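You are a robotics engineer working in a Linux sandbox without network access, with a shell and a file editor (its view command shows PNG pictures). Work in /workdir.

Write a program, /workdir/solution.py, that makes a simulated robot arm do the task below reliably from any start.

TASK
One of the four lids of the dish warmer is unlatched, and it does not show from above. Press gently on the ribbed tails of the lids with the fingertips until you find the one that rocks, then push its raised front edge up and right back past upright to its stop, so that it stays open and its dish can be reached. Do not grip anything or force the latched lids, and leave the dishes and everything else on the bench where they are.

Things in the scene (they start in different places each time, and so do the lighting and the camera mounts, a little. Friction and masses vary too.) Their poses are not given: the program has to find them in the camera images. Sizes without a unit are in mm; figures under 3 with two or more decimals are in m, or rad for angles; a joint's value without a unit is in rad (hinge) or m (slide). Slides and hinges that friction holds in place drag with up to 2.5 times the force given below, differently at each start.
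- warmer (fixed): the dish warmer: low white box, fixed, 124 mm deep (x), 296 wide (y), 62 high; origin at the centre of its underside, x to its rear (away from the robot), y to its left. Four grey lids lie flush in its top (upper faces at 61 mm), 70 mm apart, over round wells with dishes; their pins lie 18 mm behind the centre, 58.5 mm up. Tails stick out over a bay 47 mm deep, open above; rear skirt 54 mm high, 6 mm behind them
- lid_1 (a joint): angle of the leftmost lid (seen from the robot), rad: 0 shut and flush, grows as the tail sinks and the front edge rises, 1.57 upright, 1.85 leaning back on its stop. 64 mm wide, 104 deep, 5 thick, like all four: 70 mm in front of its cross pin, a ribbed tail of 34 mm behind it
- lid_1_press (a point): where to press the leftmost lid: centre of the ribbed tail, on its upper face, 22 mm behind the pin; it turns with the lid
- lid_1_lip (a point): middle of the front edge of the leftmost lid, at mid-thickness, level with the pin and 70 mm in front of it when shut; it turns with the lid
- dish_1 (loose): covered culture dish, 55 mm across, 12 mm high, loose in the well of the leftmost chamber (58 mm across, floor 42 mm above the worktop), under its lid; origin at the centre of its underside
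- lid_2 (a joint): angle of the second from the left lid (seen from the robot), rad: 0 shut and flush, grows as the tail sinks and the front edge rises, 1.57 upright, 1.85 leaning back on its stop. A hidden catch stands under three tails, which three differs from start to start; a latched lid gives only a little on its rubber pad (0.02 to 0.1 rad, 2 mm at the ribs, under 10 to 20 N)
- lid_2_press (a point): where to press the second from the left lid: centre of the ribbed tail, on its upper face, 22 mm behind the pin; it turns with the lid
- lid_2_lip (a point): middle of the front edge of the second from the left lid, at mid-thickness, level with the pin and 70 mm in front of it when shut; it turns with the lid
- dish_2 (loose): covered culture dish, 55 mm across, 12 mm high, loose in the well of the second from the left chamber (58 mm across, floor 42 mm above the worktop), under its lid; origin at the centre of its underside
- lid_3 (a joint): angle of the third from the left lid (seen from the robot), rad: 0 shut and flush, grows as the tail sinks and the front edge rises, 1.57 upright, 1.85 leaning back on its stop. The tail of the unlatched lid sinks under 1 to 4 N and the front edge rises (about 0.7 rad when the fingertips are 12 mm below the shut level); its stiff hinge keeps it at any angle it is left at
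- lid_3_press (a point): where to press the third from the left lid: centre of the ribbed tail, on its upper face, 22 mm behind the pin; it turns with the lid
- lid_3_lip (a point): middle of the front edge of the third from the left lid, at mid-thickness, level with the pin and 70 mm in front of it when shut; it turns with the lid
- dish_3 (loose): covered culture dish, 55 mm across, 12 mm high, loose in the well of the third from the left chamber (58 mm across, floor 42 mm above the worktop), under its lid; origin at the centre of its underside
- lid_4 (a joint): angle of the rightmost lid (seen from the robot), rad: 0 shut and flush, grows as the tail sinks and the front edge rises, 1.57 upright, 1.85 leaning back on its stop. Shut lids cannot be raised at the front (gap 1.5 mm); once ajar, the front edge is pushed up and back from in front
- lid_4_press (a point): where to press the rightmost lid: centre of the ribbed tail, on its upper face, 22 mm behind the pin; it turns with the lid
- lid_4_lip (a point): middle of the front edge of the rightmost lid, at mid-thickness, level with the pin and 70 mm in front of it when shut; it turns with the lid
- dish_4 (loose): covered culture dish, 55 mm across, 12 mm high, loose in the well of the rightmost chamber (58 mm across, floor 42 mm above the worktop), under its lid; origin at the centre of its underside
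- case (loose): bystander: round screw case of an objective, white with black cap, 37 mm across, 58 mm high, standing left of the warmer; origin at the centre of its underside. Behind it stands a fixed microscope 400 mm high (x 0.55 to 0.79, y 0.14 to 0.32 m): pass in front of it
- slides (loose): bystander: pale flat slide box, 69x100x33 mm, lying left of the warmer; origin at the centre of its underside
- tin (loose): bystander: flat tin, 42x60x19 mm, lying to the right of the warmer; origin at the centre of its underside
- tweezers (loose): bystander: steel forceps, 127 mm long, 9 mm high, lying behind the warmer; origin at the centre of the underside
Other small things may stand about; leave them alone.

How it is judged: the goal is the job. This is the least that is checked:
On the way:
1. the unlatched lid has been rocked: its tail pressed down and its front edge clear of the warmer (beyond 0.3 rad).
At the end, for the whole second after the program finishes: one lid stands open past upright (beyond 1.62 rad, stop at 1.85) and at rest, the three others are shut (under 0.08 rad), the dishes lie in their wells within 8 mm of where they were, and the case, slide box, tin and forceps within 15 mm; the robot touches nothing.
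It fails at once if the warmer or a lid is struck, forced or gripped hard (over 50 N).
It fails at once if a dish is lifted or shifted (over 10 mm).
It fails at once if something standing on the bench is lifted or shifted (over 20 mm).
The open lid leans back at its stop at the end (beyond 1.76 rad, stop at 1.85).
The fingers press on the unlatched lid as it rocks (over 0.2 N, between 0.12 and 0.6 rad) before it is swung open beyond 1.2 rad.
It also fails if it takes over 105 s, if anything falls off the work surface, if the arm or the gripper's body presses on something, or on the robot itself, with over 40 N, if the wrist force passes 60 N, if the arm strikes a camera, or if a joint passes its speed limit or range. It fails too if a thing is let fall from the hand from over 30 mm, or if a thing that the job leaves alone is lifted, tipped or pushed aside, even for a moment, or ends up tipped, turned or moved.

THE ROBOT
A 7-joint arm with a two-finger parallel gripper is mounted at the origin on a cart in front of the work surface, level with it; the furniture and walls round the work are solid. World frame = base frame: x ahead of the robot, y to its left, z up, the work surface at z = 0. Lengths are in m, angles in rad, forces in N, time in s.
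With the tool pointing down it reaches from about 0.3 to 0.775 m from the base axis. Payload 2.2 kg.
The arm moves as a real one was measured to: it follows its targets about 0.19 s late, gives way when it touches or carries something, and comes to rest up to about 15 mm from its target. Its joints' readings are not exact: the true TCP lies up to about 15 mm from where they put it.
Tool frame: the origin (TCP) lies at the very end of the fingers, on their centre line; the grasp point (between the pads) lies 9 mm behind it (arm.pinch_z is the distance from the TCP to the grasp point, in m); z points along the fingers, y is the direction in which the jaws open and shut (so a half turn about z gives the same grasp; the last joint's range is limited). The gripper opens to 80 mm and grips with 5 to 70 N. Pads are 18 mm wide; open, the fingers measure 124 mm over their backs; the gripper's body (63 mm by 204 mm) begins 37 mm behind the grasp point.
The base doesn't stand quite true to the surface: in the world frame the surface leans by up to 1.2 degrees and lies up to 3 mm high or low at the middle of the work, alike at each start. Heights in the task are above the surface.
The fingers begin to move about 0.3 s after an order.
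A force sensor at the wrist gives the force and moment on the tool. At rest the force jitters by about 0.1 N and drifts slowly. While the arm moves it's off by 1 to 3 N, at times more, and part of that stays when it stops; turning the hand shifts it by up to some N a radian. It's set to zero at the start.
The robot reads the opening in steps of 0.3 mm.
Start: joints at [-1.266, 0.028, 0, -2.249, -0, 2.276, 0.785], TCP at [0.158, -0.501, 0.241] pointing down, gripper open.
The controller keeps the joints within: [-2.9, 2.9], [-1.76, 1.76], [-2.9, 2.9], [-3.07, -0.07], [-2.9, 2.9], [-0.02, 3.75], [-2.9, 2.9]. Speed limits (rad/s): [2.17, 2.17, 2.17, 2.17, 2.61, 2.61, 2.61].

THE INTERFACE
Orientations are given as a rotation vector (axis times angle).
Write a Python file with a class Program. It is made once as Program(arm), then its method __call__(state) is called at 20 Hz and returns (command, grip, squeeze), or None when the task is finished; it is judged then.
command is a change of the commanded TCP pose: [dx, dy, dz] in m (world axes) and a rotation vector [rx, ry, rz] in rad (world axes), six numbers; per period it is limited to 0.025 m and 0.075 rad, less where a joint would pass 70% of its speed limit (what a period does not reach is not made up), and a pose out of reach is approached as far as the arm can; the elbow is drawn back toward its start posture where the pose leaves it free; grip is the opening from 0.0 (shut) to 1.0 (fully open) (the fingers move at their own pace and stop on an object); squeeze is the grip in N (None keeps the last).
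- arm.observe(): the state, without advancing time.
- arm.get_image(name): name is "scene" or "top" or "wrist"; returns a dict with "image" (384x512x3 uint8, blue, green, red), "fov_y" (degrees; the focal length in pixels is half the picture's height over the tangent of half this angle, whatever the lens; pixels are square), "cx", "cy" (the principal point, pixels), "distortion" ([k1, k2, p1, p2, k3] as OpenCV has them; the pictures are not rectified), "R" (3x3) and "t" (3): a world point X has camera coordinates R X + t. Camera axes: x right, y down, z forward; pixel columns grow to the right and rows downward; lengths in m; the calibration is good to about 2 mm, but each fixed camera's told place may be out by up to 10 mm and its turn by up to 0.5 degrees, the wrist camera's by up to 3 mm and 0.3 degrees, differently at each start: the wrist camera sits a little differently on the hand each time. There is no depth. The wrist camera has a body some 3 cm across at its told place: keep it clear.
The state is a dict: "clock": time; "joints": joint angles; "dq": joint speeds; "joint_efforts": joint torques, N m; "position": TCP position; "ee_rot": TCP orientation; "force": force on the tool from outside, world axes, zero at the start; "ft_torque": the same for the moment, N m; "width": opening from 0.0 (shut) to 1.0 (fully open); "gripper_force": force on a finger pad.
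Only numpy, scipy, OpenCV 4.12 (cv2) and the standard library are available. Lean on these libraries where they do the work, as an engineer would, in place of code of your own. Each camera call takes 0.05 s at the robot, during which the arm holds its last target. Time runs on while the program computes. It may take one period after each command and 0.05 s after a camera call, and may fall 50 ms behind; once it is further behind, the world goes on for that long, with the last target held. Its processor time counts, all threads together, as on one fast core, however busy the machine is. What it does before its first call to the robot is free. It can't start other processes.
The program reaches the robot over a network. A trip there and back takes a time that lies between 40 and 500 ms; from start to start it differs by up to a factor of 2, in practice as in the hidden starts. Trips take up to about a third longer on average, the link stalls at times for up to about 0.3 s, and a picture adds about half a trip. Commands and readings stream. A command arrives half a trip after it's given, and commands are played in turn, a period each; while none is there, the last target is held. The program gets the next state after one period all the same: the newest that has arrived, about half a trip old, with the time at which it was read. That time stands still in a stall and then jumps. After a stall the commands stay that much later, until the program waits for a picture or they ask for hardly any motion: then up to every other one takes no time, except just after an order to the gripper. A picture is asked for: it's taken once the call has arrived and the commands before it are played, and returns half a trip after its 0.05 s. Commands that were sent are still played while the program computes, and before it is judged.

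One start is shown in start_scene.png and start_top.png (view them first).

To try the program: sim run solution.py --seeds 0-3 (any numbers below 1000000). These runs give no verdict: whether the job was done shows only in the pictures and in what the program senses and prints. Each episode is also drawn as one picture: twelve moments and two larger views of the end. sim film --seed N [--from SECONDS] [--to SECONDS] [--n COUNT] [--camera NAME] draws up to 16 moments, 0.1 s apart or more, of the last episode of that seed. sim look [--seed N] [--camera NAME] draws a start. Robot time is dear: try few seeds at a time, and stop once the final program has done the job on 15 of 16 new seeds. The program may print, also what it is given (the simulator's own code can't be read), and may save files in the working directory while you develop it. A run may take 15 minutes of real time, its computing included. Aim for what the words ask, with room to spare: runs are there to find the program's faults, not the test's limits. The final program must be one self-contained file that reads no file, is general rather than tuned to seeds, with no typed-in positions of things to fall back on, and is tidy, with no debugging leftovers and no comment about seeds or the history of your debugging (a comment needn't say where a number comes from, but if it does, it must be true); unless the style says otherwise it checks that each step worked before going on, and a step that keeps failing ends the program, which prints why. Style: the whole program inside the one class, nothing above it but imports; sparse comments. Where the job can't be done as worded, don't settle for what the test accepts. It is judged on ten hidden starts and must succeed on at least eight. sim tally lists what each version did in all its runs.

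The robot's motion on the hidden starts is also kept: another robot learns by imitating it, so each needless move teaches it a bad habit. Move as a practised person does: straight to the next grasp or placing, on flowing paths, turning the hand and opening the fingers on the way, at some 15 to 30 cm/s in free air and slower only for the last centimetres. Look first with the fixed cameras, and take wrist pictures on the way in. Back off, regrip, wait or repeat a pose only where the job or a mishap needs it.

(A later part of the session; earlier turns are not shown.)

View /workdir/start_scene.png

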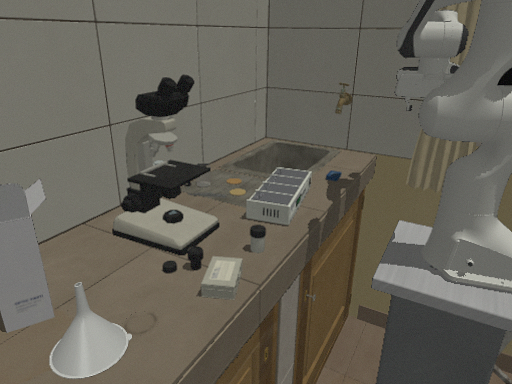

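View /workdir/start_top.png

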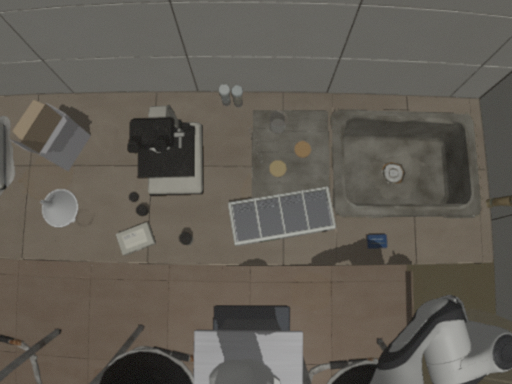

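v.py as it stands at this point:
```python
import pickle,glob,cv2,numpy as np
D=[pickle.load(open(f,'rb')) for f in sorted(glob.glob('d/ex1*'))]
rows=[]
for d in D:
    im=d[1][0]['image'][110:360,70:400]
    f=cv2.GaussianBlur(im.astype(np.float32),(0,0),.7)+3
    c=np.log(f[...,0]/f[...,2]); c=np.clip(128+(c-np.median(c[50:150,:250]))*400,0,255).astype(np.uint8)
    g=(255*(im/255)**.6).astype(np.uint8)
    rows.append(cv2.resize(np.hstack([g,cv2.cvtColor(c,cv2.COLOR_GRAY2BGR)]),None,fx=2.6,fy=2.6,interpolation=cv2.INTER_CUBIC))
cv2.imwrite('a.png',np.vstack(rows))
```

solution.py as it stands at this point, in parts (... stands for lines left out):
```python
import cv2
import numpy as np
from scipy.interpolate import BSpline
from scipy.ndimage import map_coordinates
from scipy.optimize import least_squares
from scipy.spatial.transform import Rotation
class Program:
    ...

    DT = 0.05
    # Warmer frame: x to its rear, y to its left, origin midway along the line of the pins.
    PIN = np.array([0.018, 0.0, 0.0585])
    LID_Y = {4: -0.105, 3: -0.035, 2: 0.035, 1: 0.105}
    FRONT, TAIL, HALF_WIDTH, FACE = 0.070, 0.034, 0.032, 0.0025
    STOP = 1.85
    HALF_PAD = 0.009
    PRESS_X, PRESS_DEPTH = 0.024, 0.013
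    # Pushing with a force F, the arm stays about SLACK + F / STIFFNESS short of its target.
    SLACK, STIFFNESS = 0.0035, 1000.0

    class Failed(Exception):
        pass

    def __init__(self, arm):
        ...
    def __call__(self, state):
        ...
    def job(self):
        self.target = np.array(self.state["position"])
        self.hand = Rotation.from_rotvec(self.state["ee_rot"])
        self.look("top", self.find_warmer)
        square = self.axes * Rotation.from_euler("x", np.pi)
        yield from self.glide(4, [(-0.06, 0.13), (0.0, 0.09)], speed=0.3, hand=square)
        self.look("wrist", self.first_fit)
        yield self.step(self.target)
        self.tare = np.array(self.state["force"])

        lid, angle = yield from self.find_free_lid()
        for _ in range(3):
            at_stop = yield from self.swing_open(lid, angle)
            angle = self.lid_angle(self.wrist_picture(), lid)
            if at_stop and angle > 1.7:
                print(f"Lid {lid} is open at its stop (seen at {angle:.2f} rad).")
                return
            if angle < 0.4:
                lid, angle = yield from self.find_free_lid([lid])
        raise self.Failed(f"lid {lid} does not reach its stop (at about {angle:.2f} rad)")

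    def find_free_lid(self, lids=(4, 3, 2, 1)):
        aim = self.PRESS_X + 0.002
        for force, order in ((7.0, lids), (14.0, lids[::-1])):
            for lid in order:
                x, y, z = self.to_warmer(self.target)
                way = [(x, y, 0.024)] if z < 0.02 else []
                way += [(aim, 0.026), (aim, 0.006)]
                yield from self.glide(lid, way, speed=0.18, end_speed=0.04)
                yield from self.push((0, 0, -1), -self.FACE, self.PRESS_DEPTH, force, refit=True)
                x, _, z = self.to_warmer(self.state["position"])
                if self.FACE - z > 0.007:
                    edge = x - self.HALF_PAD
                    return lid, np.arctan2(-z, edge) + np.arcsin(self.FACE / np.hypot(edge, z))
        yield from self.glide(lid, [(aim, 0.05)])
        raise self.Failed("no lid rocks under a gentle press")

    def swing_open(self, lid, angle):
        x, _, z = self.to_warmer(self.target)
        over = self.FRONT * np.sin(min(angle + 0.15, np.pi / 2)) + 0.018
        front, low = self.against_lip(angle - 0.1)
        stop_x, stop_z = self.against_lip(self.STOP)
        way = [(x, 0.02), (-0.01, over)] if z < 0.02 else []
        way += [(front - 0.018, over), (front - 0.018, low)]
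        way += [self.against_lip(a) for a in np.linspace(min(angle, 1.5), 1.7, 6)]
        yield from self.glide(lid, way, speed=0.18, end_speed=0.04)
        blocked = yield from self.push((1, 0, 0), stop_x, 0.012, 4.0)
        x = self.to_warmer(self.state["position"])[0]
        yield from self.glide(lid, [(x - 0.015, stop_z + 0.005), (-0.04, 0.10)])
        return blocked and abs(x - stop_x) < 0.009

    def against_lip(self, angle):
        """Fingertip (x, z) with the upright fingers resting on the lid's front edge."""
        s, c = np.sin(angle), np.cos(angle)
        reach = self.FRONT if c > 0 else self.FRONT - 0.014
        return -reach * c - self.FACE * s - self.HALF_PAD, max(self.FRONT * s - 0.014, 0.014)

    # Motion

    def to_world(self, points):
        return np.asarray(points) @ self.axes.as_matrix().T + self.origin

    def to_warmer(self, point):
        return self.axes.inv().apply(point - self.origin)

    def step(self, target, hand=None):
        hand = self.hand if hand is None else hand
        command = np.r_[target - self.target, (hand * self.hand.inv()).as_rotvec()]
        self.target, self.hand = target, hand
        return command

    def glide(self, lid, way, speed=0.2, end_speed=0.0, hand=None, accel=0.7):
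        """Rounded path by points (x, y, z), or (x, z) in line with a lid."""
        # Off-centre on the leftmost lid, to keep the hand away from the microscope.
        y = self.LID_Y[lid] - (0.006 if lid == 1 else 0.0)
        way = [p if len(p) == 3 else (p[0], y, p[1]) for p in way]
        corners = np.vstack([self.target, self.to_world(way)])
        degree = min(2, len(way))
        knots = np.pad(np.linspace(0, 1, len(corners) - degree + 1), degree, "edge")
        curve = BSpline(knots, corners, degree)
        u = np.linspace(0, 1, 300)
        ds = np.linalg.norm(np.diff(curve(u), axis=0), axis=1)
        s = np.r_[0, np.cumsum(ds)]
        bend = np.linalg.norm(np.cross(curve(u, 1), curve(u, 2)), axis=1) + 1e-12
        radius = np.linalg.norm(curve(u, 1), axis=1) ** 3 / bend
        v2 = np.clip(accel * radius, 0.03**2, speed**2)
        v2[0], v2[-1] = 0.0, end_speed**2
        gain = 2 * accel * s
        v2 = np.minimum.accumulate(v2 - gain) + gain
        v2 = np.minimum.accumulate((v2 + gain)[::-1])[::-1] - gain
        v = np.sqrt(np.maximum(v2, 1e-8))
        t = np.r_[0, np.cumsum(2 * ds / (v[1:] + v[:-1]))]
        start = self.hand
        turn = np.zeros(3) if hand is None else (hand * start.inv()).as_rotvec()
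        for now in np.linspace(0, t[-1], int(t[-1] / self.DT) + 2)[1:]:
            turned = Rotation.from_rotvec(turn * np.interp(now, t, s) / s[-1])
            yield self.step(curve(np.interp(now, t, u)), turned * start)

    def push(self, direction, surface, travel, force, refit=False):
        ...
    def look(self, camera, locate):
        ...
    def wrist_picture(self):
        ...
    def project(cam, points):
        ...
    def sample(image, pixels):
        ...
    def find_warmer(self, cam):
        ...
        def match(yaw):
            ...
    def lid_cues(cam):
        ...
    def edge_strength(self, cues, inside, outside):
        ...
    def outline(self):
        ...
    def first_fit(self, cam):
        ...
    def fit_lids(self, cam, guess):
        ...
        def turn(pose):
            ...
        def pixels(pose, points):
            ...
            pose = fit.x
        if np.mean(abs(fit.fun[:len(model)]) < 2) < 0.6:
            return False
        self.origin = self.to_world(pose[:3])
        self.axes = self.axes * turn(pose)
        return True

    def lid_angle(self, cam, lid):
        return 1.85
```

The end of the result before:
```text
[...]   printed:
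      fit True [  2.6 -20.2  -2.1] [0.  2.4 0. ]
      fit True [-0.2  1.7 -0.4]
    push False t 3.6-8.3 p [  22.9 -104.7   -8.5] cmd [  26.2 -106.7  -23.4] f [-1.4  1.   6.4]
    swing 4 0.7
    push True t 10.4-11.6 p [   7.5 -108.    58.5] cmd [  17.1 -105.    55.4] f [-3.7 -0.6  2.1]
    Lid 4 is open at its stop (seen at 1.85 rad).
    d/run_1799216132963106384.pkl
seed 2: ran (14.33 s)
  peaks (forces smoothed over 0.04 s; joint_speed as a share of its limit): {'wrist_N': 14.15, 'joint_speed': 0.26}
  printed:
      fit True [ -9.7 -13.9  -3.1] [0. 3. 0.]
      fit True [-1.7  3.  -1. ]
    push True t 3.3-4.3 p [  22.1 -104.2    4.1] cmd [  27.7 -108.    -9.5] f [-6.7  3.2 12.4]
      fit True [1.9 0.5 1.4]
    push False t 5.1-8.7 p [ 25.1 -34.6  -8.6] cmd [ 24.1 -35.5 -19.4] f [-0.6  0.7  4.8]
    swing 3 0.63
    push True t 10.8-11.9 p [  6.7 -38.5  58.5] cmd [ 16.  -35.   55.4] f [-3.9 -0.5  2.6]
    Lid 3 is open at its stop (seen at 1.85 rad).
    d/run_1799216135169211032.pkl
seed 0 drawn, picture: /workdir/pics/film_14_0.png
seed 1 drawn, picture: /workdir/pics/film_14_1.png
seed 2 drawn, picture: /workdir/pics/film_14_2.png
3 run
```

```bash
cd /workdir; cat > v.py <<'E'
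import pickle,glob,cv2,numpy as np,sys
D=[pickle.load(open(f,'rb')) for f in sorted(glob.glob('d/run*'))[-3:]]
cv2.imwrite('a.png',np.vstack([np.hstack([d[1][i]['image'] for i in (1,-2,-1)]) for d in D]))
np.set_printoptions(precision=1,suppress=True,linewidth=150)
L=D[1][0]
for i in range(44,len(L),2): l=L[i];print(i,round(l['clock'],2),l['cmd']*1e3,l['p']*1e3,l['f'])
E
python3 v.py
```

View /workdir/a.png

View /workdir/pics/film_14_0.png

```text
44 2.76 [ 14.  -96.1  71.1] [  5.3 -88.3  93.2] [-0.2 -0.1  0.2]
46 2.87 [ 18.1 -99.1  53.9] [  5.5 -88.8  93.5] [-0.6 -0.2  0.5]
48 2.96 [  21.9 -101.9   36.5] [  5.5 -89.2  93.1] [-0.6 -0.   0.6]
50 3.06 [  24.8 -104.1   19.8] [  6.2 -89.9  90. ] [-0.9 -0.3  1.2]
52 3.16 [  25.9 -104.9    8.9] [  8.  -91.5  82. ] [-0.4 -0.1  1.6]
54 3.27 [  26. -105.    4.] [ 10.7 -94.1  67.1] [-0.8 -0.3  0.7]
56 3.37 [  26. -105.    0.] [ 13.6 -96.8  49.8] [-0.6 -0.4  0.7]
58 3.46 [  26. -105.   -4.] [ 16.  -98.9  33.1] [-0.3 -0.1  0.1]
60 3.56 [  26. -105.   -8.] [  18.  -100.3   17.6] [-0.   0.  -0.7]
62 3.66 [  26.  -105.    -9.5] [  19.4 -100.8    7.3] [-0.6 -0.4 -0.7]
64 4.08 [  27.7 -108.    -9.5] [  22.1 -104.2    4.1] [-6.4  3.  12. ]
66 4.19 [  27.7 -108.    -9.5] [  22.1 -104.2    4.1] [-6.4  3.3 12.3]
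68 4.28 [  27.7 -108.    -8.6] [  22.1 -104.2    4.1] [-6.3  3.2 12.3]
70 4.39 [  27.7 -107.5   -1.7] [  22.1 -104.2    4.1] [-6.4  3.5 12.9]
72 4.49 [  27.6 -103.1   10.7] [  22.1 -104.2    4.1] [-6.1  3.8 13. ]
74 4.58 [ 27.4 -93.3  19.9] [  22.1 -104.2    4.1] [-6.2  3.7 12.6]
76 4.68 [ 27.  -77.3  24.6] [  22.2 -104.2    4.2] [-5.4  2.8  8.5]
78 4.78 [ 26.6 -59.4  24.7] [  22.5 -104.2    4.7] [-1.5 -0.   1.3]
80 4.88 [ 26.2 -44.   20.7] [  24.9 -102.9    6.9] [-0.7 -0.8 -0.1]
82 4.98 [ 26.  -36.5  13.2] [ 29.5 -97.7  11.6] [-0.5 -1.4 -0.9]
84 5.08 [ 26. -35.   6.] [ 33.3 -86.1  16.3] [ 0.  -1.1 -0.2]
86 5.18 [ 26. -35.   2.] [ 34.5 -68.6  18.5] [-0.2 -0.6 -0. ]
88 5.29 [ 26. -35.  -2.] [ 34.1 -49.5  17.3] [-0.5  1.1  0.3]
90 5.38 [ 26. -35.  -6.] [ 33.  -38.   13.5] [-0.3  1.4 -0.4]
92 5.48 [ 26.  -35.   -9.5] [ 30.1 -32.9   9.3] [-0.7  1.1 -0. ]
94 5.58 [ 24.1 -35.5 -10.9] [ 25.9 -33.9   4.6] [-0.5  2.5  3.2]
96 6.01 [ 24.1 -35.5 -12.6] [ 26.  -34.1  -0.6] [-0.8  1.7  4.8]
98 6.11 [ 24.1 -35.5 -13. ] [ 25.9 -34.1  -1. ] [-0.6  1.8  4.6]
100 6.21 [ 24.1 -35.5 -13.1] [ 25.9 -34.1  -1.1] [-0.6  1.8  4.6]
102 6.31 [ 24.1 -35.5 -13.3] [ 25.9 -34.1  -1.3] [-0.8  1.9  4.7]
104 6.41 [ 24.1 -35.5 -13.9] [ 25.8 -34.1  -1.9] [-0.9  1.5  4.7]
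106 6.52 [ 24.1 -35.5 -14.6] [ 25.6 -34.1  -2.6] [-1.2  1.5  4.8]
108 6.61 [ 24.1 -35.5 -14.9] [ 25.6 -34.1  -2.9] [-1.   1.4  4.5]
110 6.71 [ 24.1 -35.5 -15.2] [ 25.5 -34.1  -3.2] [-0.9  1.4  4.7]
112 6.82 [ 24.1 -35.5 -15.5] [ 25.4 -34.1  -3.5] [-0.8  1.7  5.1]
114 6.92 [ 24.1 -35.5 -15.9] [ 25.3 -34.1  -3.9] [-1.   1.5  5.3]
116 7.01 [ 24.1 -35.5 -16.2] [ 25.2 -34.1  -4.2] [-1.1  1.6  5.2]
118 7.11 [ 24.1 -35.5 -16.5] [ 25.1 -34.1  -4.5] [-1.3  1.5  5.4]
120 7.21 [ 24.1 -35.5 -16.8] [ 25.  -34.1  -4.8] [-1.5  1.5  5.5]
122 7.31 [ 24.1 -35.5 -17.1] [ 24.9 -34.1  -5.1] [-1.6  1.6  5.6]
124 7.41 [ 24.1 -35.5 -17.3] [ 24.8 -34.1  -5.3] [-2.   1.7  5.7]
126 7.51 [ 24.1 -35.5 -17.5] [ 24.8 -34.1  -5.5] [-1.8  1.6  5.4]
128 7.61 [ 24.1 -35.5 -17.7] [ 24.7 -34.1  -5.7] [-1.7  1.6  6. ]
130 7.72 [ 24.1 -35.5 -17.9] [ 24.6 -34.1  -5.9] [-1.9  1.6  5.5]
132 7.82 [ 24.1 -35.5 -18.1] [ 24.6 -34.1  -6.1] [-2.   1.6  5.8]
134 7.92 [ 24.1 -35.5 -18.2] [ 24.5 -34.1  -6.2] [-2.3  1.4  5.8]
136 8.01 [ 24.1 -35.5 -18.4] [ 24.7 -34.2  -6.4] [-0.7  0.9  4.5]
138 8.11 [ 24.1 -35.5 -19.2] [ 25.1 -34.4  -6.9] [-0.7  1.1  5.2]
140 8.21 [ 24.1 -35.5 -19.4] [ 25.1 -34.4  -7.3] [-1.   1.   4.9]
142 8.32 [ 24.1 -35.5 -19.4] [ 25.1 -34.5  -7.5] [-0.8  1.   4.8]
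144 8.42 [ 24.1 -35.5 -19.4] [ 25.1 -34.5  -7.7] [-0.8  0.9  5. ]
146 8.51 [ 24.1 -35.5 -19.4] [ 25.1 -34.5  -8. ] [-0.8  0.7  4.8]
148 8.61 [ 24.1 -35.5 -19.4] [ 25.1 -34.6  -8.3] [-0.6  0.6  4.7]
150 8.72 [ 24.1 -35.5 -18. ] [ 25.1 -34.6  -8.6] [-0.6  0.7  4.8]
152 8.81 [ 23.9 -35.4 -11.7] [ 25.1 -34.6  -8.7] [-0.5  0.4  4.9]
154 8.91 [ 22.7 -35.3   1.9] [ 25.1 -34.6  -8.7] [-0.6  0.8  4.8]
156 9.01 [ 18.9 -35.1  19.2] [ 25.1 -34.6  -8.7] [-0.8  0.7  4.9]
158 9.12 [ 12.1 -35.   35.6] [ 25.1 -34.6  -8.7] [-0.6  0.7  5.1]
160 9.22 [  1.6 -35.   49.9] [ 25.4 -34.8  -8. ] [-0.3  0.1 -0.5]
162 9.32 [-12.9 -35.   60. ] [ 26.9 -36.3  -4.2] [-0.6 -0.2 -0.7]
164 9.41 [-29.8 -35.   65.3] [ 27.7 -38.1   4.5] [-0.1  0.2 -0.4]
166 9.51 [-47.4 -35.   67. ] [ 25.4 -39.5  18.8] [-0.2 -1.  -0.4]
168 9.62 [-65.2 -35.   65.9] [ 18.1 -40.2  36.1] [ 0.1 -0.4  0.2]
170 9.71 [-80.  -35.   60.7] [  7.4 -40.2  48.5] [ 1.  -0.9  0.9]
172 9.82 [-87.3 -35.   52.1] [-10.2 -40.1  57.5] [-0.3 -0.6  0.1]
174 9.92 [-88.6 -35.   39.5] [-30.2 -39.7  60.6] [-0.7 -0.7  0.8]
176 10.02 [-86.  -35.   27.6] [-50.8 -39.3  60.2] [-1.2  0.3  1.3]
178 10.12 [-80.7 -35.   23.8] [-67.7 -38.8  57. ] [-1.  -0.8  0.2]
180 10.21 [-71.4 -35.   26.4] [-78.4 -37.8  51.3] [-1.3 -0.5  0.5]
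182 10.31 [-61.3 -35.   33.7] [-84.8 -35.8  43.8] [-0.8 -0.3  0.2]
184 10.41 [-49.9 -35.   43.7] [-86.6 -34.7  36. ] [-0.4 -0.   0.4]
186 10.52 [-34.1 -35.   51.8] [-85.8 -34.7  29.6] [-1.1  0.1 -0.7]
188 10.62 [-17.9 -35.   55.2] [-79.4 -35.9  29. ] [-0.8  0.  -0.8]
190 10.71 [ -7.1 -35.   55.5] [-69.2 -37.4  32.9] [-0.   0.4 -0.4]
192 10.81 [ -2.3 -35.   55.4] [-57.4 -38.1  40.5] [-12.6  -0.2  12.5]
194 10.91 [  1.7 -35.   55.4] [-47.7 -38.9  49.4] [-7.6  0.5  7.2]
196 11.02 [  5.7 -35.   55.4] [-31.2 -38.8  58.9] [-1.6 -0.9  0.7]
198 11.11 [  9.7 -35.   55.4] [-18.5 -38.6  62.3] [-1.9 -0.7  2.2]
200 11.22 [ 13.  -35.   55.4] [ -8.8 -38.5  62.2] [-1.3 -0.1  2. ]
202 11.31 [ 13.  -35.   55.4] [ -3.8 -38.4  60.7] [-1.6 -0.4  2. ]
204 11.41 [ 13.  -35.   55.4] [  0.4 -38.4  59.5] [-1.5 -0.3  2. ]
206 11.51 [ 13.3 -35.   55.4] [  4.3 -38.5  59. ] [-1.5 -0.3  0.9]
208 11.61 [ 15.8 -35.   55.4] [  6.8 -38.5  58.2] [-5.3 -0.2  4.9]
210 11.72 [ 15.8 -35.   55.4] [  6.7 -38.5  58.4] [-4.  -0.7  2.8]
212 11.81 [ 15.8 -35.   55.4] [  6.7 -38.5  58.4] [-3.9 -0.9  2.6]
214 11.92 [ 15.2 -35.   55.5] [  6.7 -38.5  58.5] [-4.6 -0.5  2.7]
216 12.01 [  9.3 -35.   56.9] [  6.7 -38.5  58.5] [-4.8 -0.6  3.1]
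218 12.12 [ -1.7 -35.   62. ] [  6.7 -38.6  58.5] [-4.7 -0.5  2.7]
220 12.21 [-15.7 -35.   72.7] [  6.7 -38.6  58.5] [-4.7 -0.5  2.7]
222 12.31 [-28.  -35.   85.3] [  6.7 -38.5  58.5] [-4.5 -0.7  2.7]
224 12.41 [-35.8 -35.   94.6] [  6.4 -38.7  58.4] [-2.7  0.2  3.1]
226 12.52 [-39.5 -35.   99.4] [  4.2 -38.5  59. ] [ 0.6 -0.6 -0.5]
228 12.62 [-40. -35. 100.] [ -2.2 -38.7  62.6] [ 0.2 -0.6 -0.3]
```

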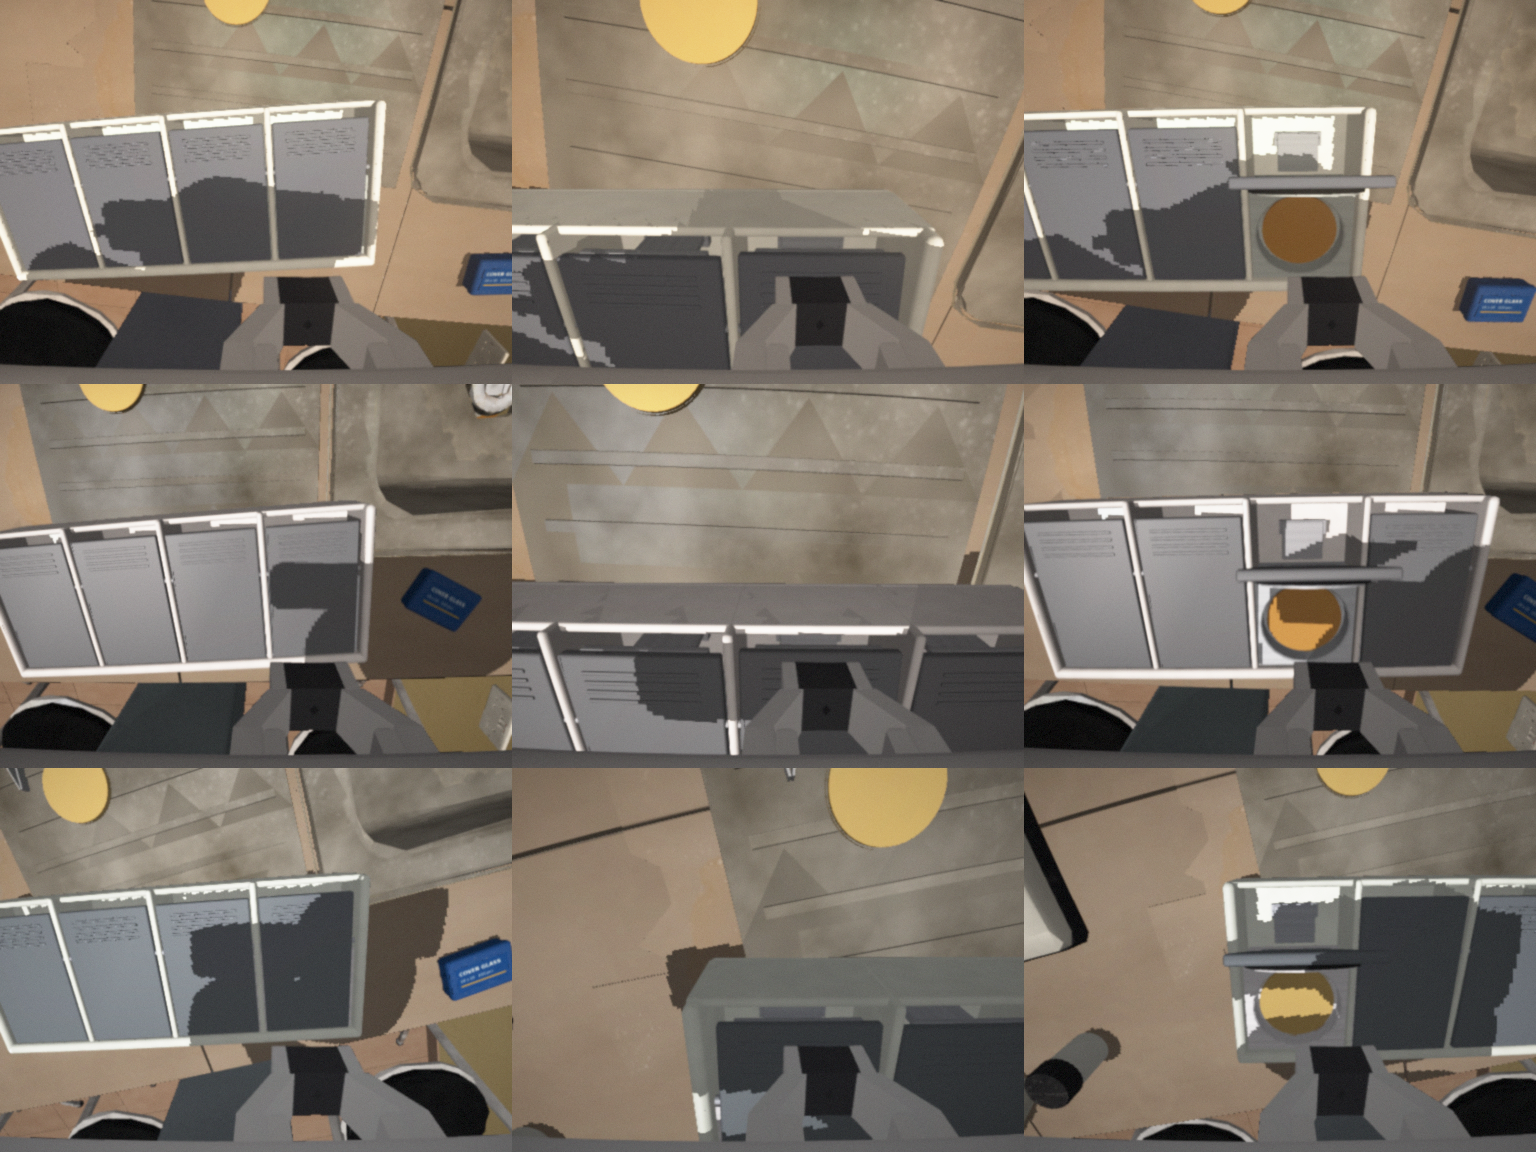

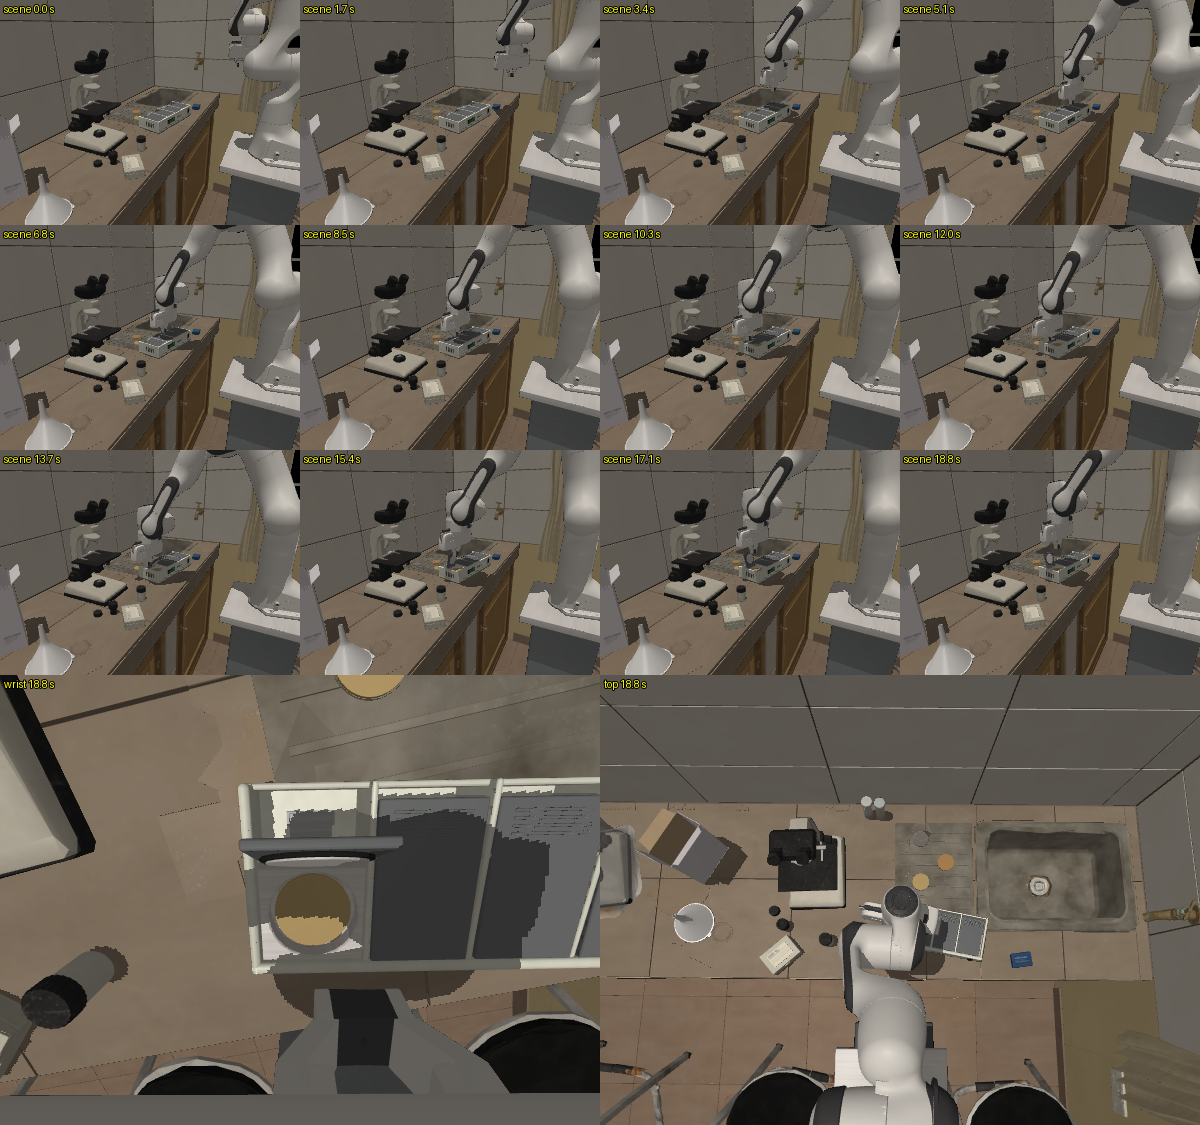

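```bash
cd /workdir; python3 - <<'E'
s=open('solution.py').read()
def cut(a,b,new):
    global s
    i=s.index(a); j=s.index(b,i) if b else len(s); s=s[:i]+new+s[j:]
s=s.replace('''    HALF_PAD = 0.009
    PRESS_X, PRESS_DEPTH = 0.024, 0.013
''','''    HALF_PAD, PRESS_X = 0.008, 0.026
    LEAN, OVERLAP = 0.4, 0.017
''')
cut("        square = self.axes","        self.look(\"wrist\"","        yield from self.glide(4, [(-0.06, 0.13), (0.01, 0.09)], speed=0.3)\n")
cut("    def find_free_lid","    # Motion",'''    def find_free_lid(self, lids=(4, 3, 2, 1)):
        for force, order in ((7.0, lids), (13.0, lids[::-1])):
            for lid in order:
                x, y, z = self.to_warmer(self.target)
                way = [(x, y, 0.024)] if z < 0.02 else []
                way += [(self.PRESS_X, 0.026), (self.PRESS_X, 0.006)]
                yield from self.glide(lid, way, end_speed=0.04)
                tail = (self.PRESS_X, self.FACE)
                if (yield from self.push(tail, (0.0, -0.004), force, refit=True)):
                    continue
                yield from self.push(tail, (-0.004, -0.012), force + 4)
                x, _, z = self.to_warmer(self.state["position"])
                if self.FACE - z > 0.007:
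                    edge = x - self.HALF_PAD
                    return lid, np.arctan2(-z, edge) + np.arcsin(self.FACE / np.hypot(edge, z))
        yield from self.glide(lid, [(self.PRESS_X, 0.05)])
        raise self.Failed("no lid rocks under a gentle press")

    def swing_open(self, lid, angle):
        x, _, z = self.to_warmer(self.target)
        over = self.FRONT * np.sin(min(angle + 0.15, np.pi / 2)) + 0.022
        arc = [self.against_lip(a) for a in np.linspace(min(angle - 0.1, 1.4), 1.75, 7)]
        front, low = arc[0]
        way = [(x + 0.004, 0.02), (0.0, over)] if z < 0.02 else []
        way += [(front - 0.018, over), (front - 0.018, low)]
        yield from self.glide(lid, way + arc, end_speed=0.04, lean=self.LEAN, slow_for=0.08)
        stop = self.against_lip(self.STOP)
        blocked = yield from self.push(stop, (0.012, -0.003), 4.0)
        x, _, z = self.to_warmer(self.state["position"])
        yield from self.glide(lid, [(x - 0.012, z), (x - 0.03, z + 0.03)], lean=self.LEAN)
        return blocked and abs(x - stop[0]) < 0.009

    def against_lip(self, angle):
        """TCP (x, z) with the leaning fingers resting on the lid's front edge or under it."""
        along = np.array([-np.cos(angle), np.sin(angle)])
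        lip = self.FRONT * along + self.FACE * np.array([-along[1], along[0]])
        fingers = np.array([np.sin(self.LEAN), -np.cos(self.LEAN)])
        corner = lip + self.OVERLAP * (fingers if angle + self.LEAN < np.pi / 2 else -along)
        return corner + self.HALF_PAD * np.array([fingers[1], -fingers[0]])

''')
s=s.replace("speed=0.2, end_speed=0.0, hand=None, accel=0.7","speed=0.2, end_speed=0.0, lean=0.0, slow_for=0.0, accel=0.7")
s=s.replace("        v2[0], v2[-1] =","        v2 = np.where(s > s[-1] - slow_for, np.minimum(v2, 0.09**2), v2)\n        v2[0], v2[-1] =")
cut("        turn = np.zeros(3) if","    # Vision",'''        hand = self.axes * Rotation.from_euler("xy", (np.pi, -lean))
        turn = (hand * start.inv()).as_rotvec()
        for now in np.linspace(0, t[-1], int(t[-1] / self.DT) + 2)[1:]:
            share = min(now / np.interp(s[-1] - slow_for, s, t), 1.0)
            turned = Rotation.from_rotvec(turn * share**2 * (3 - 2 * share))
            yield self.step(curve(np.interp(now, t, u)), turned * start)

    def push(self, contact, stroke, force, refit=False):
        """Push from `contact` through `stroke`, both (x, z); True if held up against `force`.

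        The target leads the fingers only by what the force needs, however slow the link.
        """
        travel = np.linalg.norm(stroke)
        contact, along = np.insert(contact, 1, 0), np.insert(stroke, 1, 0) / travel
        lead = self.SLACK + force / self.STIFFNESS
        extra, history = 0.0, []
        for _ in range(round(8 / self.DT)):
            clock = self.state["clock"]
            depth = (self.to_warmer(self.state["position"]) - contact) @ along
            load = (self.tare - self.state["force"]) @ self.axes.apply(along)
            earlier = [d for when, d in history if when < clock - 0.13]
            still = bool(earlier) and abs(depth - earlier[-1]) < 0.0002
            if depth > -0.01 and (load > force + 10 or (still and load > force)):
                return True
            if depth > travel:
                return False
            ordered = (self.to_warmer(self.target) - contact) @ along
            limit = min(max(depth, 0) + lead, max(travel + 0.011, lead)) + extra
            advance = np.clip(limit - ordered, 0, 0.04 * self.DT)
            if advance < 0.001 and (still or load > 1) and history and clock > history[-1][0]:
                extra = min(extra + 0.0015 * np.clip(force + 1 - load, 0, 4) * self.DT, 0.008)
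            history.append((clock, depth))
            yield self.step(self.target + advance * self.axes.apply(along))
            if refit and ordered + advance > limit - 0.0005:
                refit = False
                self.fit_lids(self.wrist_picture(), np.zeros(3))
        return False

''')
cut("    def lid_angle",None,'''    def lid_angle(self, cam, lid):
        """The angle at which the lid's outline fits the picture best."""
        cues = self.lid_cues(cam)
        slab = np.array([(x, self.LID_Y[lid] + side * self.HALF_WIDTH, z)
                         for x in (-self.FRONT, 0) for side in (-1, 1) for z in (-self.FACE, self.FACE)])

        def score(angle):
            pixels = self.project(cam, self.to_world(Rotation.from_euler("y", angle).apply(slab)))
            hull = cv2.convexHull(pixels.astype(np.float32))[:, 0]
            sides = np.roll(hull, -1, axis=0) - hull
            lengths = np.linalg.norm(sides, axis=1, keepdims=True)
            out = 4 * sides[:, ::-1] * (1, -1) / lengths
            rim = hull + np.linspace(0.05, 0.95, 20)[:, None, None] * sides
            return np.nansum(self.edge_strength(cues, rim - out, rim + out) * lengths.T) / lengths.sum()

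        return max(np.arange(0, 2.0, 0.02), key=score)
''')
open('solution.py','w').write(s)
E
cat > v.py <<'E'
import pickle,glob,cv2,numpy as np,sys
n=int(sys.argv[1])
F=sorted(glob.glob('d/run*'))[-n:];D=[pickle.load(open(f,'rb')) for f in F]
I=[d[1][-1]['image'] for d in D]; I+=[I[0]*0]*(-n%4)
cv2.imwrite('a.png',np.vstack([np.hstack(I[i:i+4]) for i in range(0,len(I),4)]))
np.set_printoptions(precision=1,suppress=True,linewidth=150);print(F)
if len(sys.argv)>2:
  L=D[int(sys.argv[2])][0]
  for i in range(len(L)-140,len(L),2): l=L[i];print(i,round(l['clock'],2),l['cmd']*1e3,l['p']*1e3,l['f'])
E
cat solution.py dbg_tail.py > dbg.py; sim run dbg.py --seeds 3-6; python3 v.py 4 0
```

View /workdir/a.png

```text
seed 3: ran (23.69 s)
  peaks (forces smoothed over 0.04 s; joint_speed as a share of its limit): {'wrist_N': 12.97, 'joint_speed': 0.7}
  printed:
      fit True [-0.5 -1.7 -1.8] [0.  1.3 0. ]
      fit True [0.6 2.7 0.1]
    push True t 3.4-4.4 p [  19.9 -103.4    3.1] cmd [  25.4 -107.7   -8.1] f [-6.   3.7 11.6]
      fit True [1.  0.6 0.7]
    push True t 5.3-6.3 p [ 26.  -35.3   2.4] cmd [ 25.  -35.6  -8.7] f [-3.   2.4  9.5]
      fit False [0. 0. 0.]
    push True t 7.1-8.2 p [26.5 34.3  2.7] cmd [26. 35. -8.] f [-3.3  1.5 10. ]
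      fit False [0. 0. 0.]
    push False t 9.0-10.6 p [26.5 98.5 -1.7] cmd [ 26.   99.  -15.2] f [-1.1  1.1  4.6]
    push False t 10.6-11.5 p [ 25.9  98.1 -10.8] cmd [ 22.3  99.  -26.3] f [-0.1  0.3  4.9]
    swing 1 0.67
    push False t 13.9-14.7 p [25.8 97.3 78.7] cmd [23.5 99.  43.5] f [-0.2 -0.1  0.3]
    swing 1 1.96
    push False t 17.1-17.9 p [25.7 98.2 77.7] cmd [23.9 99.  43.4] f [-0.   0.3  0.4]
    swing 1 1.96
    push False t 20.3-21.2 p [25.7 98.4 77.8] cmd [24.  99.  43.4] f [-0.1  0.1  0.6]
    Stopped: lid 1 does not reach its stop (at about 1.96 rad)
    d/run_1799216371873643816.pkl
seed 4: ran (23.9 s)
  peaks (forces smoothed over 0.04 s; joint_speed as a share of its limit): {'wrist_N': 14.76, 'joint_speed': 0.69}
  printed:
      fit True [  7.2 -13.6  -3.8] [ 0.  -0.9  0. ]
      fit True [-0.2  2.1 -0.3]
    push True t 3.7-4.9 p [  20.2 -104.6    5.1] cmd [  26.2 -107.1   -8. ] f [-6.3  1.8 12.4]
      fit True [1.5 0.4 0.9]
    push True t 5.7-6.8 p [ 25.9 -34.1   4.4] cmd [ 24.5 -35.4  -8.9] f [-4.4  1.7 12.7]
      fit True [-0.  -0.1 -1.5]
    push False t 7.6-10.1 p [26.3 35.9 -1.5] cmd [ 26.   35.1 -16.7] f [-1.8  0.7  6.6]
    push False t 10.1-11.2 p [ 26.3  35.  -11.3] cmd [ 22.4  35.1 -27.6] f [ 0.4 -0.1  5. ]
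    swing 2 0.67
    push True t 13.6-14.6 p [21.4 33.2 74. ] cmd [22.8 35.  43.7] f [-6.4 -0.7  6. ]
    swing 2 1.9
    push True t 17.0-18.0 p [20.1 34.6 73.4] cmd [20.8 35.  44.2] f [-8.9 -0.3  7.4]
    swing 2 1.92
    push True t 20.4-21.3 p [20.  33.8 73.3] cmd [20.7 35.  44.2] f [-9.3 -0.6  7.2]
    Stopped: lid 2 does not reach its stop (at about 1.92 rad)
    d/run_1799216372515463545.pkl
seed 5: ran (13.25 s)
  peaks (forces smoothed over 0.04 s; joint_speed as a share of its limit): {'wrist_N': 16.23, 'joint_speed': 0.65}
  printed:
      fit True [  3.3 -10.5  -2.7] [ 0.  -1.3  0. ]
      fit True [ 0.6  2.8 -0.7]
    push True t 3.6-4.6 p [  19.7 -105.7    3.4] cmd [  25.4 -107.8   -8. ] f [-5.   1.6 10.9]
      fit False [0. 0. 0.]
    push False t 5.5-6.8 p [ 26.1 -34.7  -1.9] cmd [ 26.  -35.  -14.2] f [-0.2  0.7  3.6]
    push False t 6.8-7.5 p [ 25.2 -35.3 -10.8] cmd [ 22.5 -35.  -24.7] f [0.3 0.1 3.3]
    swing 3 0.68
    push True t 9.9-10.8 p [ 10.1 -36.   57.7] cmd [ 15.9 -35.   45.4] f [-9.8  0.6  7.4]
    Lid 3 is open at its stop (seen at 1.82 rad).
    d/run_1799216361698500938.pkl
seed 6: ran (16.88 s)
  peaks (forces smoothed over 0.04 s; joint_speed as a share of its limit): {'wrist_N': 11.93, 'joint_speed': 0.53}
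  printed:
      fit True [ 1.8 -8.4 -0.6] [0.  2.4 0. ]
      fit True [-0.7  2.4 -0.2]
    push True t 3.3-4.2 p [  20.9 -104.5    1.4] cmd [  26.7 -107.4   -9.1] f [-6.1  2.3  9.4]
      fit True [1.6 1.  0.8]
    push True t 5.1-6.0 p [ 24.7 -36.7   1.2] cmd [ 24.4 -36.   -9.4] f [-3.4  0.9  9.4]
      fit False [0. 0. 0.]
    push True t 6.8-7.7 p [26.2 34.2  1.9] cmd [26.  35.  -8.6] f [-4.5  0.8 10.2]
      fit False [0. 0. 0.]
    push False t 8.6-10.3 p [25.7 98.7 -1.5] cmd [ 26.   99.  -16.4] f [-1.5  0.6  5.3]
    push False t 10.3-11.2 p [ 25.6  98.4 -11.1] cmd [ 22.6  99.  -26.7] f [0.4 0.  5.1]
    swing 1 0.68
    push True t 13.7-14.6 p [ 8.1 98.6 52.3] cmd [16.3 99.  45.3] f [-7.5 -0.7  4.6]
    Lid 1 is open at its stop (seen at 1.82 rad).
    d/run_1799216366637153000.pkl
seed 3 drawn, picture: /workdir/pics/film_18_3.png
seed 4 drawn, picture: /workdir/pics/film_18_4.png
seed 5 drawn, picture: /workdir/pics/film_18_5.png
seed 6 drawn, picture: /workdir/pics/film_18_6.png
4 run
['d/run_1799216361698500938.pkl', 'd/run_1799216366637153000.pkl', 'd/run_1799216371873643816.pkl', 'd/run_1799216372515463545.pkl']
56 3.52 [  26. -105.    6.] [  5.6 -95.9  82.4] [-0.1  0.4  0.9]
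58 3.62 [  26. -105.    2.] [  8.6 -97.9  69. ] [-0.7 -0.1  0.6]
60 3.68 [  26. -105.   -2.] [ 10.6 -99.2  59. ] [0.2 0.5 0.8]
62 3.83 [  26. -105.   -6.] [  15.1 -102.    32.7] [ 0.1 -0.5 -0.7]
64 3.92 [  25.4 -107.8   -8. ] [  16.5 -105.6   17.7] [-0.3 -0.4 -0.9]
66 4.53 [  25.4 -107.8   -8. ] [  19.7 -105.7    3.4] [-5.3  1.4 11.1]
68 4.62 [  25.4 -107.8   -7.2] [  19.7 -105.7    3.4] [-5.1  1.7 11.1]
70 4.72 [  25.4 -107.2   -0.6] [  19.7 -105.7    3.4] [-5.1  1.5 10.8]
72 4.83 [  25.4 -103.    11.1] [  19.7 -105.7    3.4] [-5.3  2.1 11.4]
74 4.92 [ 25.5 -93.5  19.9] [  19.7 -105.7    3.4] [-5.2  1.8 11.5]
76 5.03 [ 25.6 -77.5  24.6] [  19.7 -105.7    3.5] [-4.9  2.  10.1]
78 5.12 [ 25.8 -58.1  24.5] [  19.8 -105.7    3.6] [-3.8  1.2  5.8]
80 5.22 [ 25.9 -43.4  20.4] [  20.8 -105.4    4.5] [-0.3 -0.4  0.2]
82 5.33 [ 26.  -36.4  13. ] [  23.9 -102.2    7.8] [ 0.1 -0.6 -0.3]
84 5.42 [ 26. -35.   6.] [ 28.7 -94.   13.3] [-0.3 -1.3  0. ]
86 5.52 [ 26. -35.   2.] [ 32.7 -80.4  17.6] [ 0.1 -0.8  0.8]
88 5.62 [ 26. -35.  -2.] [ 34.2 -61.   19.1] [0.6 0.  0.4]
90 5.72 [ 26. -35.  -6.] [ 32.9 -42.1  16.7] [0.6 2.1 0.8]
92 5.82 [ 26. -35.  -8.] [ 30.  -33.4  13.6] [-0.2  0.6  1.2]
94 6.36 [ 26.  -35.  -11.1] [ 26.4 -34.7  -0.3] [-0.1  1.1  3.2]
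96 6.46 [ 26.  -35.  -11.7] [ 26.3 -34.7  -0.6] [0.3 1.3 2.7]
98 6.55 [ 26.  -35.  -12.4] [ 26.3 -34.7  -0.7] [-0.1  1.1  3. ]
100 6.66 [ 26. -35. -13.] [ 26.3 -34.7  -0.7] [0.2 1.2 3.1]
102 6.75 [ 26.  -35.  -14.2] [ 26.2 -34.7  -1.3] [-0.2  0.7  3.6]
104 6.85 [ 24.9 -35.  -17.3] [ 26.  -34.7  -2.4] [-0.2  1.2  3.4]
106 6.96 [ 24.5 -35.  -18.7] [ 25.7 -34.6  -3.5] [-0.6  1.   3.6]
108 7.06 [ 24. -35. -20.] [ 25.5 -34.7  -4.3] [-0.6  0.9  3.5]
110 7.16 [ 23.6 -35.  -21.3] [ 25.5 -34.8  -5. ] [-0.6  0.6  3.6]
112 7.26 [ 23.1 -35.  -23. ] [ 25.6 -34.9  -6.3] [-0.2  0.2  3.7]
114 7.36 [ 22.7 -35.  -24.2] [ 25.5 -35.1  -8.1] [-0.   0.6  3.7]
116 7.46 [ 22.5 -35.  -24.7] [ 25.3 -35.3  -9.9] [0.3 0.1 3.3]
118 7.56 [ 22.8 -35.  -21.2] [ 25.1 -35.4 -11.6] [0.5 0.3 3.3]
120 7.66 [ 23.3 -35.  -11. ] [ 24.9 -35.5 -13.2] [0.5 0.2 3. ]
122 7.75 [ 23.1 -35.    6. ] [ 24.7 -35.6 -14.7] [0.6 0.3 2.8]
124 7.85 [ 20.5 -35.   25.6] [ 24.4 -35.6 -16.2] [ 0.6 -0.1  2.2]
126 7.96 [ 14.4 -35.   44.4] [ 24.6 -35.7 -16.6] [-0.   0.1  0.9]
128 8.06 [  4.5 -35.   59.1] [ 25.6 -35.7 -16.1] [ 0.   0.5 -0.1]
130 8.16 [-10.2 -35.   68.8] [ 28.2 -36.  -12.2] [ 0.2 -0.  -0.8]
132 8.26 [-29.3 -35.   73.3] [ 30.9 -36.6  -1. ] [ 0.9  0.8 -0.8]
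134 8.35 [-49.  -35.   73.3] [ 31.7 -37.   14.8] [ 1.1  0.1 -0.1]
136 8.45 [-65.7 -35.   68.6] [ 29.  -37.   34.2] [1.3 0.4 0.4]
138 8.55 [-75.  -35.   60.1] [ 21.  -36.5  51.1] [1.4 0.9 1. ]
140 8.66 [-78.6 -35.   47.1] [  5.6 -35.8  62.8] [0.7 0.3 1.1]
142 8.76 [-77.6 -35.   30.3] [-13.7 -34.8  67. ] [ 1.2 -0.2  1.5]
144 8.85 [-74.  -35.   19.9] [-33.  -33.2  66.4] [-0.5 -0.4  0.8]
146 8.96 [-68.2 -35.   17.7] [-52.6 -30.6  62.6] [-1.5  0.3  0.9]
148 9.05 [-59.9 -35.   20. ] [-63.4 -28.8  59. ] [-1.2  0.2  0.3]
150 9.15 [-53.8 -35.   26.5] [-69.5 -29.1  54.8] [-0.9  0.5  1.6]
152 9.25 [-47.6 -35.   32.8] [-71.8 -31.9  46.6] [-0.1  0.2  0.9]
154 9.35 [-40.7 -35.   38.4] [-72.6 -35.2  36.5] [-0.9 -0.5 -0.1]
156 9.45 [-33.1 -35.   43. ] [-68.6 -35.8  30. ] [-1.2  0.2 -1. ]
158 9.56 [-25.  -35.   46.7] [-59.  -37.4  30.4] [-0.1 -0.2 -0.3]
160 9.66 [-16.4 -35.   48.9] [-50.  -38.1  33.8] [-0.2 -0.4  0.6]
162 9.75 [ -7.5 -35.   49.6] [-42.5 -37.8  36.6] [-0.1 -0.3 -0.2]
164 9.86 [ -0.4 -35.   49.5] [-33.9 -37.7  40.9] [-1.3 -0.2  0.8]
166 9.96 [  3.5 -35.   48.5] [-26.6 -37.8  45.2] [-1.1 -0.1 -1. ]
168 10.06 [  7.4 -35.   47.5] [-19.2 -37.6  48.9] [-0.9 -0.8 -1. ]
170 10.16 [ 11.3 -35.   46.6] [-11.9 -37.4  51.9] [-1.3 -0.3 -1.2]
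172 10.26 [ 12.  -35.   46.4] [ -4.7 -36.8  55.2] [-1.1 -0.7 -1.1]
174 10.36 [ 12.  -35.   46.4] [  1.1 -36.2  58. ] [-1.2 -0.1 -0.3]
176 10.46 [ 12.6 -35.   46.2] [  5.5 -35.9  59. ] [-1.4  0.2 -0.4]
178 10.56 [ 14.7 -35.   45.7] [  9.  -35.9  58.6] [-2.  -0.1  0.1]
180 10.66 [ 15.8 -35.   45.4] [ 10.  -36.1  57.8] [-8.5  0.9  6.6]
182 10.76 [ 15.9 -35.   45.4] [ 10.1 -36.   57.7] [-9.8  0.6  7.4]
184 10.85 [ 13.4 -35.   47.2] [ 10.2 -36.   57.7] [-10.7   0.6   7.7]
186 10.95 [  6.4 -35.   53.3] [ 10.3 -36.   57.7] [-11.5   0.6   8.4]
188 11.06 [ -4.1 -35.   64.8] [ 10.4 -36.   57.6] [-12.5   0.4   9.1]
190 11.16 [-13.2 -35.   77.3] [ 10.5 -35.9  57.6] [-13.3   0.6   9.4]
192 11.26 [-18.2 -35.   85.1] [ 10.4 -35.8  57.6] [-12.2   0.    8.8]
194 11.35 [-19.9 -35.   87.7] [  9.7 -36.   58. ] [-6.7  0.6  3.5]
```

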